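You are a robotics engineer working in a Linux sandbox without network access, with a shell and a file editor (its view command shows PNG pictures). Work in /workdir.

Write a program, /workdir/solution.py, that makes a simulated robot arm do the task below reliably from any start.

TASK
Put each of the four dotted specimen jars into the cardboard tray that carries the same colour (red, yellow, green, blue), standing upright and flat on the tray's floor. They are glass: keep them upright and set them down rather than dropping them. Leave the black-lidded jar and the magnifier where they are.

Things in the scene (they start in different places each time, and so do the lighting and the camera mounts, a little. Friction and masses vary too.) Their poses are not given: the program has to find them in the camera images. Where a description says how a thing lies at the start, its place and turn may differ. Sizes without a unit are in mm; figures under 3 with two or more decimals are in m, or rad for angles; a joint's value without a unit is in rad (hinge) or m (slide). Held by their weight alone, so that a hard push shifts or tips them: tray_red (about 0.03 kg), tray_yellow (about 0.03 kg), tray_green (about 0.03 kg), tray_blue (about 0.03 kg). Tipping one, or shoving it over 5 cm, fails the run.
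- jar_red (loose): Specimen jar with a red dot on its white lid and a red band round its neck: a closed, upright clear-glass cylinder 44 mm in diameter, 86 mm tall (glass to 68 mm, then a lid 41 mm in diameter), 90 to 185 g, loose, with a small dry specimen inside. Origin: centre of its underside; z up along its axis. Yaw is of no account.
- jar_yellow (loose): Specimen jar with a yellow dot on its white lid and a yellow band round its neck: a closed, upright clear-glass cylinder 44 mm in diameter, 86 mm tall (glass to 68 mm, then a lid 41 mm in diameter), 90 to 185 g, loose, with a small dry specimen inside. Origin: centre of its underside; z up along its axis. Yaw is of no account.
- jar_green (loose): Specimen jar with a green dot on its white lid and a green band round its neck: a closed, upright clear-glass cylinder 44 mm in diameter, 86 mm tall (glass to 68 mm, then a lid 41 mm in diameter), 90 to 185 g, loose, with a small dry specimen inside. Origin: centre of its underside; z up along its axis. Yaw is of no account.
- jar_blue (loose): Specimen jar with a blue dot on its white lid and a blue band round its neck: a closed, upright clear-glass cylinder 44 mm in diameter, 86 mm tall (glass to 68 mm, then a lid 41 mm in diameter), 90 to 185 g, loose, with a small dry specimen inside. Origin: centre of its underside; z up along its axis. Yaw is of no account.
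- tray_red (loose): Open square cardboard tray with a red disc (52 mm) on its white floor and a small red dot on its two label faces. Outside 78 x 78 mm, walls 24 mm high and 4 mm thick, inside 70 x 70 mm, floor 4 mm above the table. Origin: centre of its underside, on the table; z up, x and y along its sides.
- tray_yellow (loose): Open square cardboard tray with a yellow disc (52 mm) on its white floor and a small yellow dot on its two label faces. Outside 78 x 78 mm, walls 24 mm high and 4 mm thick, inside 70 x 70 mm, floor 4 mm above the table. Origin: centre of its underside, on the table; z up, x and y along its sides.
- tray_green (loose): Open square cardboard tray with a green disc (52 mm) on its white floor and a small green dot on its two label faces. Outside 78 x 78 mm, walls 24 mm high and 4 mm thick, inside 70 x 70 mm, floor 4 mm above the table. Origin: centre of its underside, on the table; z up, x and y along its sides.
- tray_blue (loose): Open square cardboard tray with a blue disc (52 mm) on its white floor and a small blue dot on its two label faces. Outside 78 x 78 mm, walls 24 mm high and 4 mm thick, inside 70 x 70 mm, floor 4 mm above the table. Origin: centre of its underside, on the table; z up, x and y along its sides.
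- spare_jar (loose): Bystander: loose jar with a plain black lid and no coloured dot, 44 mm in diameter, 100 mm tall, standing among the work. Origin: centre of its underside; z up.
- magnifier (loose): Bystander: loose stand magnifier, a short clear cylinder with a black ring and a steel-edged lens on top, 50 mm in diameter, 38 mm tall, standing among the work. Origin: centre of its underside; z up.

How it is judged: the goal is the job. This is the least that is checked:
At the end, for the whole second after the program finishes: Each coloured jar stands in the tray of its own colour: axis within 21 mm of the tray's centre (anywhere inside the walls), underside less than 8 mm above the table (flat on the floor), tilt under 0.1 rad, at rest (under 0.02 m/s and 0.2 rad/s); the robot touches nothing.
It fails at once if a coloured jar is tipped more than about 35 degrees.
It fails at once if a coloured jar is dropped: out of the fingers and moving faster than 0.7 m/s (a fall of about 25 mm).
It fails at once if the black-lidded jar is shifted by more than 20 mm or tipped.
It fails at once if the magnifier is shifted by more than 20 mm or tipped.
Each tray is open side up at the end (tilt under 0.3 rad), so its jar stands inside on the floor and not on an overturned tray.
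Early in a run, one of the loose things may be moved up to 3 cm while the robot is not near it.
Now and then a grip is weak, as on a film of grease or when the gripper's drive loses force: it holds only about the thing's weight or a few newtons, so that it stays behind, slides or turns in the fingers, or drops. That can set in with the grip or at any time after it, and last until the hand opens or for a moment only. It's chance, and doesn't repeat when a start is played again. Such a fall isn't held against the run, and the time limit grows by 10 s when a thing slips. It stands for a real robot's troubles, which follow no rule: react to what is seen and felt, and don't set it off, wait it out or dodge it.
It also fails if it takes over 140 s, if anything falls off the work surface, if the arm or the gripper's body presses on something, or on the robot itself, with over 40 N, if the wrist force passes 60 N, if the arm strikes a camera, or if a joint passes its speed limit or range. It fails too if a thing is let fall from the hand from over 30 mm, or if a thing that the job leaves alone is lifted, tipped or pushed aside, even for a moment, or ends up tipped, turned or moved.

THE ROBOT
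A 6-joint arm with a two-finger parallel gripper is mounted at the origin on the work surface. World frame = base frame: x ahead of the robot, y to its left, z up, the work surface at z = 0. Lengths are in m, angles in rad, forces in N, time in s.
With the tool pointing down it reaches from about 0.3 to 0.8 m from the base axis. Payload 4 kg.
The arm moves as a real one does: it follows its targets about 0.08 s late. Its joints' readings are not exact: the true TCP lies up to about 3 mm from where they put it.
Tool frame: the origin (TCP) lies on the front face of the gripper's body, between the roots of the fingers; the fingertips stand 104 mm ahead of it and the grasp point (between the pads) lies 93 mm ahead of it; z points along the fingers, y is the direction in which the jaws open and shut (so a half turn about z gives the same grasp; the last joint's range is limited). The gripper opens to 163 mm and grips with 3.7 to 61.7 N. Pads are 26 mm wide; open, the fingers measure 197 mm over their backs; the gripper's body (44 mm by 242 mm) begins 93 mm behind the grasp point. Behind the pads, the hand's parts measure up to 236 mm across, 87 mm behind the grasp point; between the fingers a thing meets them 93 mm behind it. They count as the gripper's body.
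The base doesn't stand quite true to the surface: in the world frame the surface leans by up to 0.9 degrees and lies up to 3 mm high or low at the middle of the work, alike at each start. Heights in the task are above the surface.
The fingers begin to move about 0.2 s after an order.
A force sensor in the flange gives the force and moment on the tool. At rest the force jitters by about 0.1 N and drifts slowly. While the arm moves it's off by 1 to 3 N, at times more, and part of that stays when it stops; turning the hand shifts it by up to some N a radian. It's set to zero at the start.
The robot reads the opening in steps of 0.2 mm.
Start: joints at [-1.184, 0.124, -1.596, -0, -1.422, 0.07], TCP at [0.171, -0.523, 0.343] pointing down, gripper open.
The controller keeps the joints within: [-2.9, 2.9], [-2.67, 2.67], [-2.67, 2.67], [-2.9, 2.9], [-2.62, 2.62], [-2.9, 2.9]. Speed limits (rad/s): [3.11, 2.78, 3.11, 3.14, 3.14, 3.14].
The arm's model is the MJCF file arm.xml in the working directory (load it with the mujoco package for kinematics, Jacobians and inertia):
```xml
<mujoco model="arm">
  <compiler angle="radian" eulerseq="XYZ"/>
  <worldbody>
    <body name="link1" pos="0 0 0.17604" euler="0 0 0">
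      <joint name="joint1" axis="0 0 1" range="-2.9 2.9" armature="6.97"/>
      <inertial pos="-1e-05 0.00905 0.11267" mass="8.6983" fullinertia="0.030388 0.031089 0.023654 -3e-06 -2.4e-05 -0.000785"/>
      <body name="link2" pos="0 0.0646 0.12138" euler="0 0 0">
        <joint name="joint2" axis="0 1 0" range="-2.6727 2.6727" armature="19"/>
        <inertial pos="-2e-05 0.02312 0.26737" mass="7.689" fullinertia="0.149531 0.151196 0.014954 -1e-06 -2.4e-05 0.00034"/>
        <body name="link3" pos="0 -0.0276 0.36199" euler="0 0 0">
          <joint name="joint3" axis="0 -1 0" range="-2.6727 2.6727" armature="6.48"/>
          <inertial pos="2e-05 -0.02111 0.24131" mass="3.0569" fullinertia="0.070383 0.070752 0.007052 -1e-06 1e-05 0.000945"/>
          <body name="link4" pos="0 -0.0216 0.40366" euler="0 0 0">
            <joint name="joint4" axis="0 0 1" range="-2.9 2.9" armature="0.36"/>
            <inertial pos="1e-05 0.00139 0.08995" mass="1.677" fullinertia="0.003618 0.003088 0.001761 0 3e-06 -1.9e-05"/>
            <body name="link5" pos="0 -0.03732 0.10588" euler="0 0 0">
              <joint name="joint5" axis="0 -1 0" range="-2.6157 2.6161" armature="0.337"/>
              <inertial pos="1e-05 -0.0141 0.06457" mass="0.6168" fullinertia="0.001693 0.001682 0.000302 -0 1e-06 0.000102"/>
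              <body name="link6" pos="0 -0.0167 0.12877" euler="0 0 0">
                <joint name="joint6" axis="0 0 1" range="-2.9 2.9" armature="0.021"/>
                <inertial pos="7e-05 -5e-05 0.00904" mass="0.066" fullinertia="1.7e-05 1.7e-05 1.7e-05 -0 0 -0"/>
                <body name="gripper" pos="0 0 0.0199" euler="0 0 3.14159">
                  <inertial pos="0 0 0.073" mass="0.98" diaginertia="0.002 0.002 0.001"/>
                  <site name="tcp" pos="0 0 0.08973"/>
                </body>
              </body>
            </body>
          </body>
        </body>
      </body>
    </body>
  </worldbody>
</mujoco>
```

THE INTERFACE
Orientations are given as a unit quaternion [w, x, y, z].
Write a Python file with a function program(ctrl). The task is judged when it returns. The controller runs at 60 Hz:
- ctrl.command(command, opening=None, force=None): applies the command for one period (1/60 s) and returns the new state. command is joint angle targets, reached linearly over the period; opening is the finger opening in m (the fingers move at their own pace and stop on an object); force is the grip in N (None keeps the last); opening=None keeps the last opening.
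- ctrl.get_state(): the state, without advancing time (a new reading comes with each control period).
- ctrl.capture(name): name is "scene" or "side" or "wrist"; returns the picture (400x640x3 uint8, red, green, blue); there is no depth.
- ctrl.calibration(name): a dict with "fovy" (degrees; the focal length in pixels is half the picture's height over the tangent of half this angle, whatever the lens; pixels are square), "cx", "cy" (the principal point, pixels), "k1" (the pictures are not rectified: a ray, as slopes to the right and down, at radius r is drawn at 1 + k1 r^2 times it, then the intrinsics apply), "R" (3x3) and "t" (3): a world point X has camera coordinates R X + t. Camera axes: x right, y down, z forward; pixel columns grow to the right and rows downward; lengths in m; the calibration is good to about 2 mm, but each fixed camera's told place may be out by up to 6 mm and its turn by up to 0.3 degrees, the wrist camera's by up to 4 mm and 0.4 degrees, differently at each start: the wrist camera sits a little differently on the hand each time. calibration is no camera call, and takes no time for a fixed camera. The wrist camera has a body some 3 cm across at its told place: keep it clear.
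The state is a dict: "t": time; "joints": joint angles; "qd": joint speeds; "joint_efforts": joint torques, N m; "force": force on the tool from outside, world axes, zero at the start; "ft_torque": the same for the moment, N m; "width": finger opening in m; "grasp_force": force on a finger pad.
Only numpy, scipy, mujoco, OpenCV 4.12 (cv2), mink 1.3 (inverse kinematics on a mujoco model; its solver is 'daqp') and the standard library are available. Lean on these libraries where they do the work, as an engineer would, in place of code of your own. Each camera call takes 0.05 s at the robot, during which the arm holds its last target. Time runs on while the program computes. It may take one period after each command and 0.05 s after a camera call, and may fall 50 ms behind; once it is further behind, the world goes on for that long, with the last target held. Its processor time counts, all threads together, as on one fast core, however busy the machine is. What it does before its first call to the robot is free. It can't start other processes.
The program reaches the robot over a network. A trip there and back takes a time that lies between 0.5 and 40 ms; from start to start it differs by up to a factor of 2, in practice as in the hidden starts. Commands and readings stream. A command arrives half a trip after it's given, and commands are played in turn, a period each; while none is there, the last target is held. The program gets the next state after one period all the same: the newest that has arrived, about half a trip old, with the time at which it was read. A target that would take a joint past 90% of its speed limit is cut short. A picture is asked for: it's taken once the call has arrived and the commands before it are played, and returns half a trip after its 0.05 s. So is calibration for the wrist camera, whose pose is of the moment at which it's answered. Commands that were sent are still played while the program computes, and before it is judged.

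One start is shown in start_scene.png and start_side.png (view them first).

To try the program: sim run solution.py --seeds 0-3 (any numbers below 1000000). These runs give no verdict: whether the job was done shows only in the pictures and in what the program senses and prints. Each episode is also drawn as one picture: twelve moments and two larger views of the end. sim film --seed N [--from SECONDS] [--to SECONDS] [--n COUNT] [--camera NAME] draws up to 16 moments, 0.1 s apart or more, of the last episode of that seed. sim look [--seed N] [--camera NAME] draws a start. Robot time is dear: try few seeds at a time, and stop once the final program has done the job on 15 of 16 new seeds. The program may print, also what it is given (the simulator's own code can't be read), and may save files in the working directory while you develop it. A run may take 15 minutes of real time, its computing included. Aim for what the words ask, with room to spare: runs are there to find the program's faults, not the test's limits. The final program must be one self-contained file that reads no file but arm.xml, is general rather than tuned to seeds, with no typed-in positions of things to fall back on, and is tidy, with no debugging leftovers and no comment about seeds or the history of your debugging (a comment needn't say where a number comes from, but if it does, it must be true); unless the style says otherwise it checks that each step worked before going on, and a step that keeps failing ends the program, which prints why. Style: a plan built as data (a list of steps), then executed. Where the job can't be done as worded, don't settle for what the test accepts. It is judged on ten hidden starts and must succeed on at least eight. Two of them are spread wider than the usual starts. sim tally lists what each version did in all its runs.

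View /workdir/start_scene.png

View /workdir/start_side.png

```bash
cd /workdir; ls -la; sim --help; sim run --help; sim look --help; sim film --help; nproc
```

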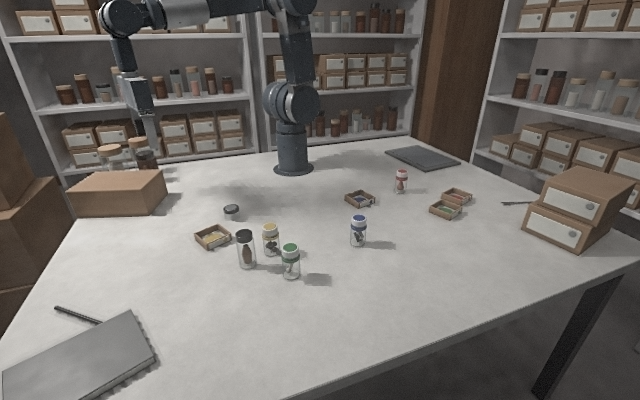

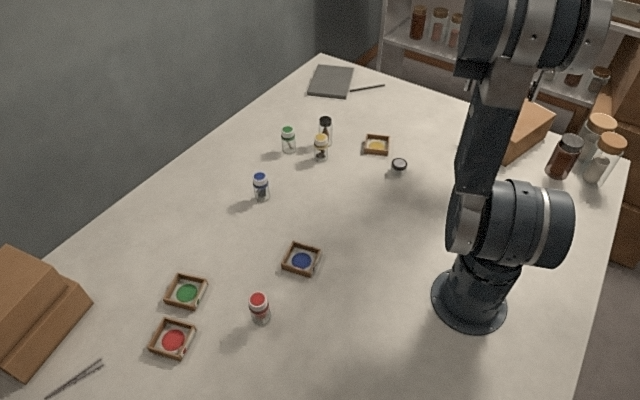

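```text
total 716
drwxr-xr-x  3 agent agent   4096 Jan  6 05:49 .
drwxr-xr-x 23 root  root    4096 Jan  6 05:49 ..
-rw-r--r--  1 agent agent   2092 Jan  1  1970 arm.xml
drwxr-xr-x  2 agent agent   4096 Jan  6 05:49 pics
-rw-r--r--  1 agent agent 344850 Jan  1  1970 start_scene.png
-rw-r--r--  1 agent agent 365305 Jan  1  1970 start_side.png
usage: sim [-h] {run,look,film,tally} ...

positional arguments:
  {run,look,film,tally}

options:
  -h, --help            show this help message and exit
usage: sim run [-h] [--seeds SEEDS] [--film] program

positional arguments:
  program

options:
  -h, --help     show this help message and exit
  --seeds SEEDS
  --film
usage: sim look [-h] [--seed SEED] [--camera CAMERA]

options:
  -h, --help       show this help message and exit
  --seed SEED
  --camera CAMERA
usage: sim film [-h] [--seed SEED] [--from START] [--to STOP] [--n N]
                [--camera CAMERA]

options:
  -h, --help       show this help message and exit
  --seed SEED
  --from START
  --to STOP
  --n N
  --camera CAMERA
4
```

```bash
cd /workdir; for s in 1 2 3 4 5 6; do sim look --seed $s --camera side; done; sim look --seed 1 --camera wrist; sim look --seed 1; ls pics; sim tally
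```

```text
picture: /workdir/pics/look_1.png
picture: /workdir/pics/look_2.png
picture: /workdir/pics/look_3.png
picture: /workdir/pics/look_4.png
picture: /workdir/pics/look_5.png
picture: /workdir/pics/look_6.png
picture: /workdir/pics/look_7.png
picture: /workdir/pics/look_8.png
look_1.png
look_2.png
look_3.png
look_4.png
look_5.png
look_6.png
look_7.png
look_8.png
no runs yet
```

```bash
cd /workdir; python -c "
import cv2,numpy as np
I=[cv2.imread(f'pics/look_{i}.png') for i in range(1,9)]
print([i.shape for i in I])
I=[cv2.resize(i,(640,400)) for i in I]
cv2.imwrite('m.png',np.vstack([np.hstack(I[i:i+2]) for i in range(0,8,2)]))"
```

View /workdir/m.png

```text
[(400, 640, 3), (400, 640, 3), (400, 640, 3), (400, 640, 3), (400, 640, 3), (400, 640, 3), (400, 640, 3), (400, 640, 3)]
```

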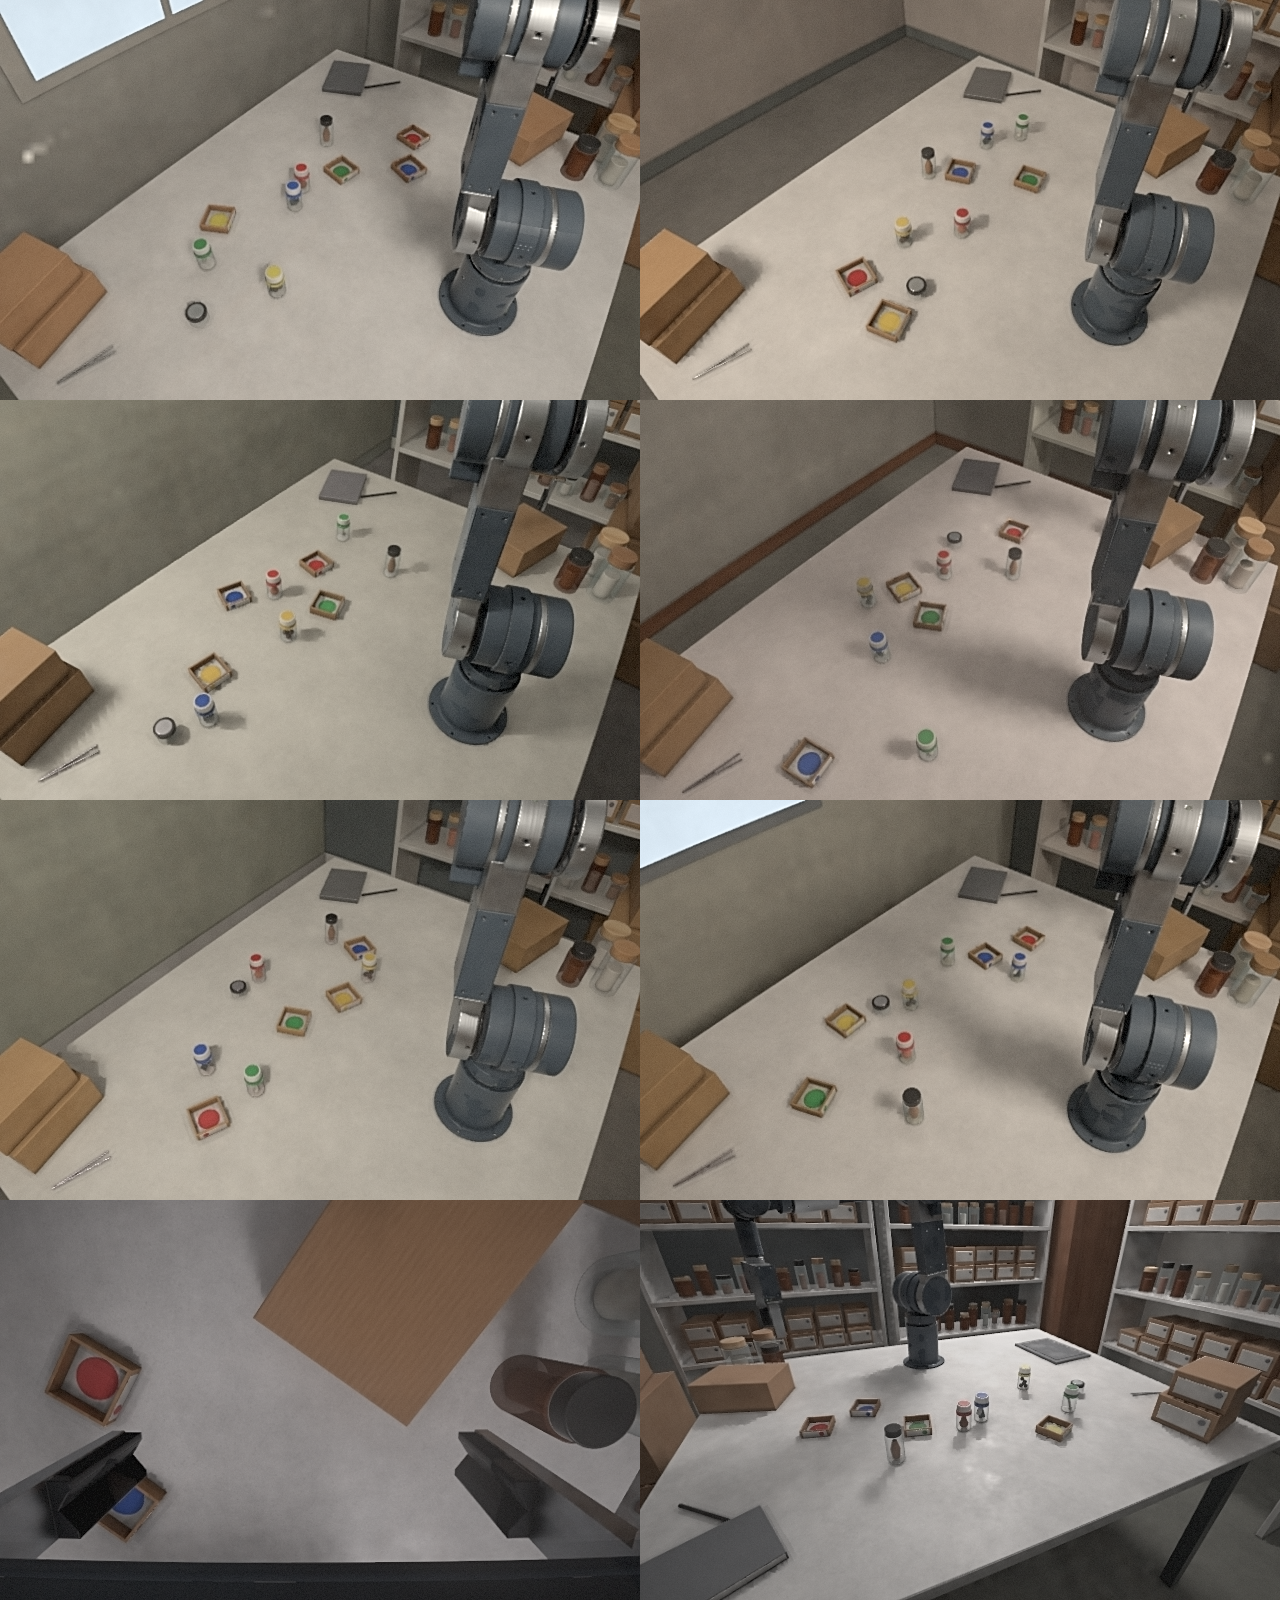

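```bash
cd /workdir; mkdir -p data; cat > probe.py <<'E'
import numpy as np, mujoco, cv2, pickle, time
from scipy.spatial.transform import Rotation as Rot
m=mujoco.MjModel.from_xml_path('arm.xml'); d=mujoco.MjData(m)
def fk(q):
    d.qpos[:]=q; mujoco.mj_kinematics(m,d); mujoco.mj_comPos(m,d)
    return d.site_xpos[0].copy(), d.site_xmat[0].reshape(3,3).copy()
def ik(p,R,q):
    q=np.array(q,float); J=np.zeros((6,6))
    for _ in range(100):
        P,Q=fk(q); e=np.r_[p-P,Rot.from_matrix(R@Q.T).as_rotvec()]
        if np.abs(e).max()<1e-6: break
        mujoco.mj_jacSite(m,d,J[:3],J[3:],0); dq=np.linalg.solve(J.T@J+1e-6*np.eye(6),J.T@e); q+=dq*min(1,.2/np.abs(dq).max())
    return q
def program(ctrl):
    np.set_printoptions(precision=4,suppress=True)
    s=ctrl.get_state(); print(s); q=np.array(s['joints']); p0,R0=fk(q); print(p0,R0)
    out=[]
    def snap(n):
        im=ctrl.capture(n); c=ctrl.calibration(n); s=ctrl.get_state(); out.append((n,im,c,s))
        if n=='wrist':
            p,R=fk(s['joints']); C=-np.array(c['R']).T@c['t']; print(s['t'],'cam in tool',R.T@(C-p),(R.T@np.array(c['R']).T).ravel(), s['force'])
        return c
    for n in ('scene','side','wrist'):
        c=snap(n); print(n,c,-np.array(c['R']).T@c['t'])
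    def go(q1,T,op=None):
        nonlocal q
        n=int(T*60)
        for i in range(n+20):
            u=min(1,(i+1)/n); u=u**3*(10-15*u+6*u*u); ctrl.command(q+(q1-q)*u,op)
        q=q1
    a0=np.arctan2(p0[1],p0[0]); 
    x=R0[:,0]; sg=np.sign(x[:2]@p0[:2])
    for k,a in enumerate((-.8,-.4,0,.4,.8)):
        r=np.array([np.cos(a),np.sin(a),0]); z=np.array([0,0,-1.]); R=np.c_[sg*r,np.cross(z,sg*r),z]
        go(ik(r*.5+[0,0,.38],R,q),1.0); snap('wrist')
    for op in (.08,.044,0.0):
        go(q,1.,op); print(ctrl.get_state()['width']); snap('wrist'); snap('side'); snap('scene')
    for i in range(70):
        s=ctrl.command(q,.163)
        if i%6==0: print(i,s['width'])
    pickle.dump(out,open(f'data/probe_{int(time.time()*1000)}.pkl','wb'))
E
sim run probe.py --seeds 1; ls data
```

```text
seed 1: ran (14.3 s)
  peaks (forces smoothed over 0.04 s; joint_speed as a share of its limit): {'wrist_N': 1.59, 'joint_speed': 0.28}
  printed:
    {'t': 0.0, 'joints': array([-1.1837,  0.1243, -1.597 ,  0.    , -1.4218,  0.0703]), 'qd': array([ 0.    ,  0.0003, -0.0003, -0.0005,  0.0015,  0.001 ]), 'joint_efforts': array([  0.0666, -28.3237,  23.5895,  -0.8772,   0.0661,   0.0498]), 'force': array([0., 0., 0.]), 'ft_torque': array([0.0109, 0.0073, 0.0041]), 'grasp_force': 0.0, 'width': 0.163382}
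    [ 0.1712 -0.5223  0.3418] [[ 0.3115 -0.9502 -0.0006]
     [-0.9502 -0.3115  0.0015]
     [-0.0016  0.0001 -1.    ]]
    scene {'fovy': 66.40971946245936, 'cx': 323.54321385991636, 'cy': 201.6208316297804, 'k1': -0.02628481015875362, 'R': array([[ 0.3907,  0.9204,  0.0125],
           [ 0.4417, -0.1755, -0.8799],
           [-0.8077,  0.3493, -0.4751]]), 't': array([-0.1796, -0.1836,  1.3724])} [ 1.2597 -0.3462  0.4927]
    side {'fovy': 50.49221543444732, 'cx': 320.26049188582766, 'cy': 201.09535233115406, 'k1': -0.06904003980317813, 'R': array([[-0.8034, -0.5953, -0.0141],
           [-0.4358,  0.604 , -0.6673],
           [ 0.4058, -0.5299, -0.7447]]), 't': array([0.3728, 0.2362, 1.0009])} [-0.0037  0.6096  0.9082]
    0.1917 cam in tool [ 0.0696  0.0078 -0.0696] [ 0.0003 -0.9713 -0.238   1.      0.0002  0.0003 -0.0002 -0.238   0.9713] [ 0.0374 -0.0188 -0.1259]
    wrist {'fovy': 58.72798305247291, 'cx': 319.1894342315318, 'cy': 200.0219099986065, 'k1': -0.03925667002772621, 'R': array([[-0.9502, -0.3118,  0.0003],
           [-0.3026,  0.9225,  0.2396],
           [-0.075 ,  0.2275, -0.9709]]), 't': array([-0.0081,  0.5028,  0.5476])} [ 0.1855 -0.5909  0.4113]
    1.6 cam in tool [ 0.0696  0.0078 -0.0696] [ 0.0003 -0.9713 -0.2379  1.      0.0003  0.0003 -0.0002 -0.2379  0.9713] [ 1.2171  1.7377 -0.0786]
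    3.0083 cam in tool [ 0.0696  0.0078 -0.0696] [ 0.0003 -0.9713 -0.238   1.      0.0002  0.0003 -0.0002 -0.238   0.9713] [ 1.5815  3.3528 -0.1029]
    4.4167 cam in tool [ 0.0696  0.0078 -0.0696] [ 0.0003 -0.9713 -0.238   1.      0.0002  0.0003 -0.0002 -0.238   0.9713] [ 1.5493  4.9923 -0.1774]
    5.825 cam in tool [ 0.0696  0.0078 -0.0696] [ 0.0003 -0.9713 -0.238   1.      0.0002  0.0003 -0.0002 -0.238   0.9713] [0.6945 5.6002 0.2973]
    7.2333 cam in tool [ 0.0696  0.0078 -0.0696] [ 0.0003 -0.9713 -0.238   1.      0.0002  0.0003 -0.0002 -0.238   0.9713] [-0.1607  7.4601 -0.1306]
    0.08003
    8.6417 cam in tool [ 0.0696  0.0078 -0.0696] [ 0.0003 -0.9713 -0.238   1.      0.0002  0.0003 -0.0002 -0.238   0.9713] [-0.3816  7.4253  0.1737]
    0.043941
    10.175 cam in tool [ 0.0696  0.0078 -0.0696] [ 0.0003 -0.9713 -0.238   1.      0.0002  0.0003 -0.0002 -0.238   0.9713] [-0.4227  7.5172  0.2226]
    0.00045300000000000006
    11.7083 cam in tool [ 0.0696  0.0078 -0.0696] [ 0.0003 -0.9713 -0.238   1.      0.0002  0.0003 -0.0002 -0.238   0.9713] [-0.1668  7.4584  0.1033]
    0 0.00045300000000000006
    6 0.00045300000000000006
    12 0.000755
    18 0.014043000000000002
    24 0.033069
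    30 0.052699
    36 0.072329
    42 0.09195900000000001
    48 0.11174
    54 0.13137000000000001
    60 0.151151
    66 0.16157000000000002
seed 1 drawn, picture: /workdir/pics/film_1_1.png
1 run
probe_1799215355914.pkl
```

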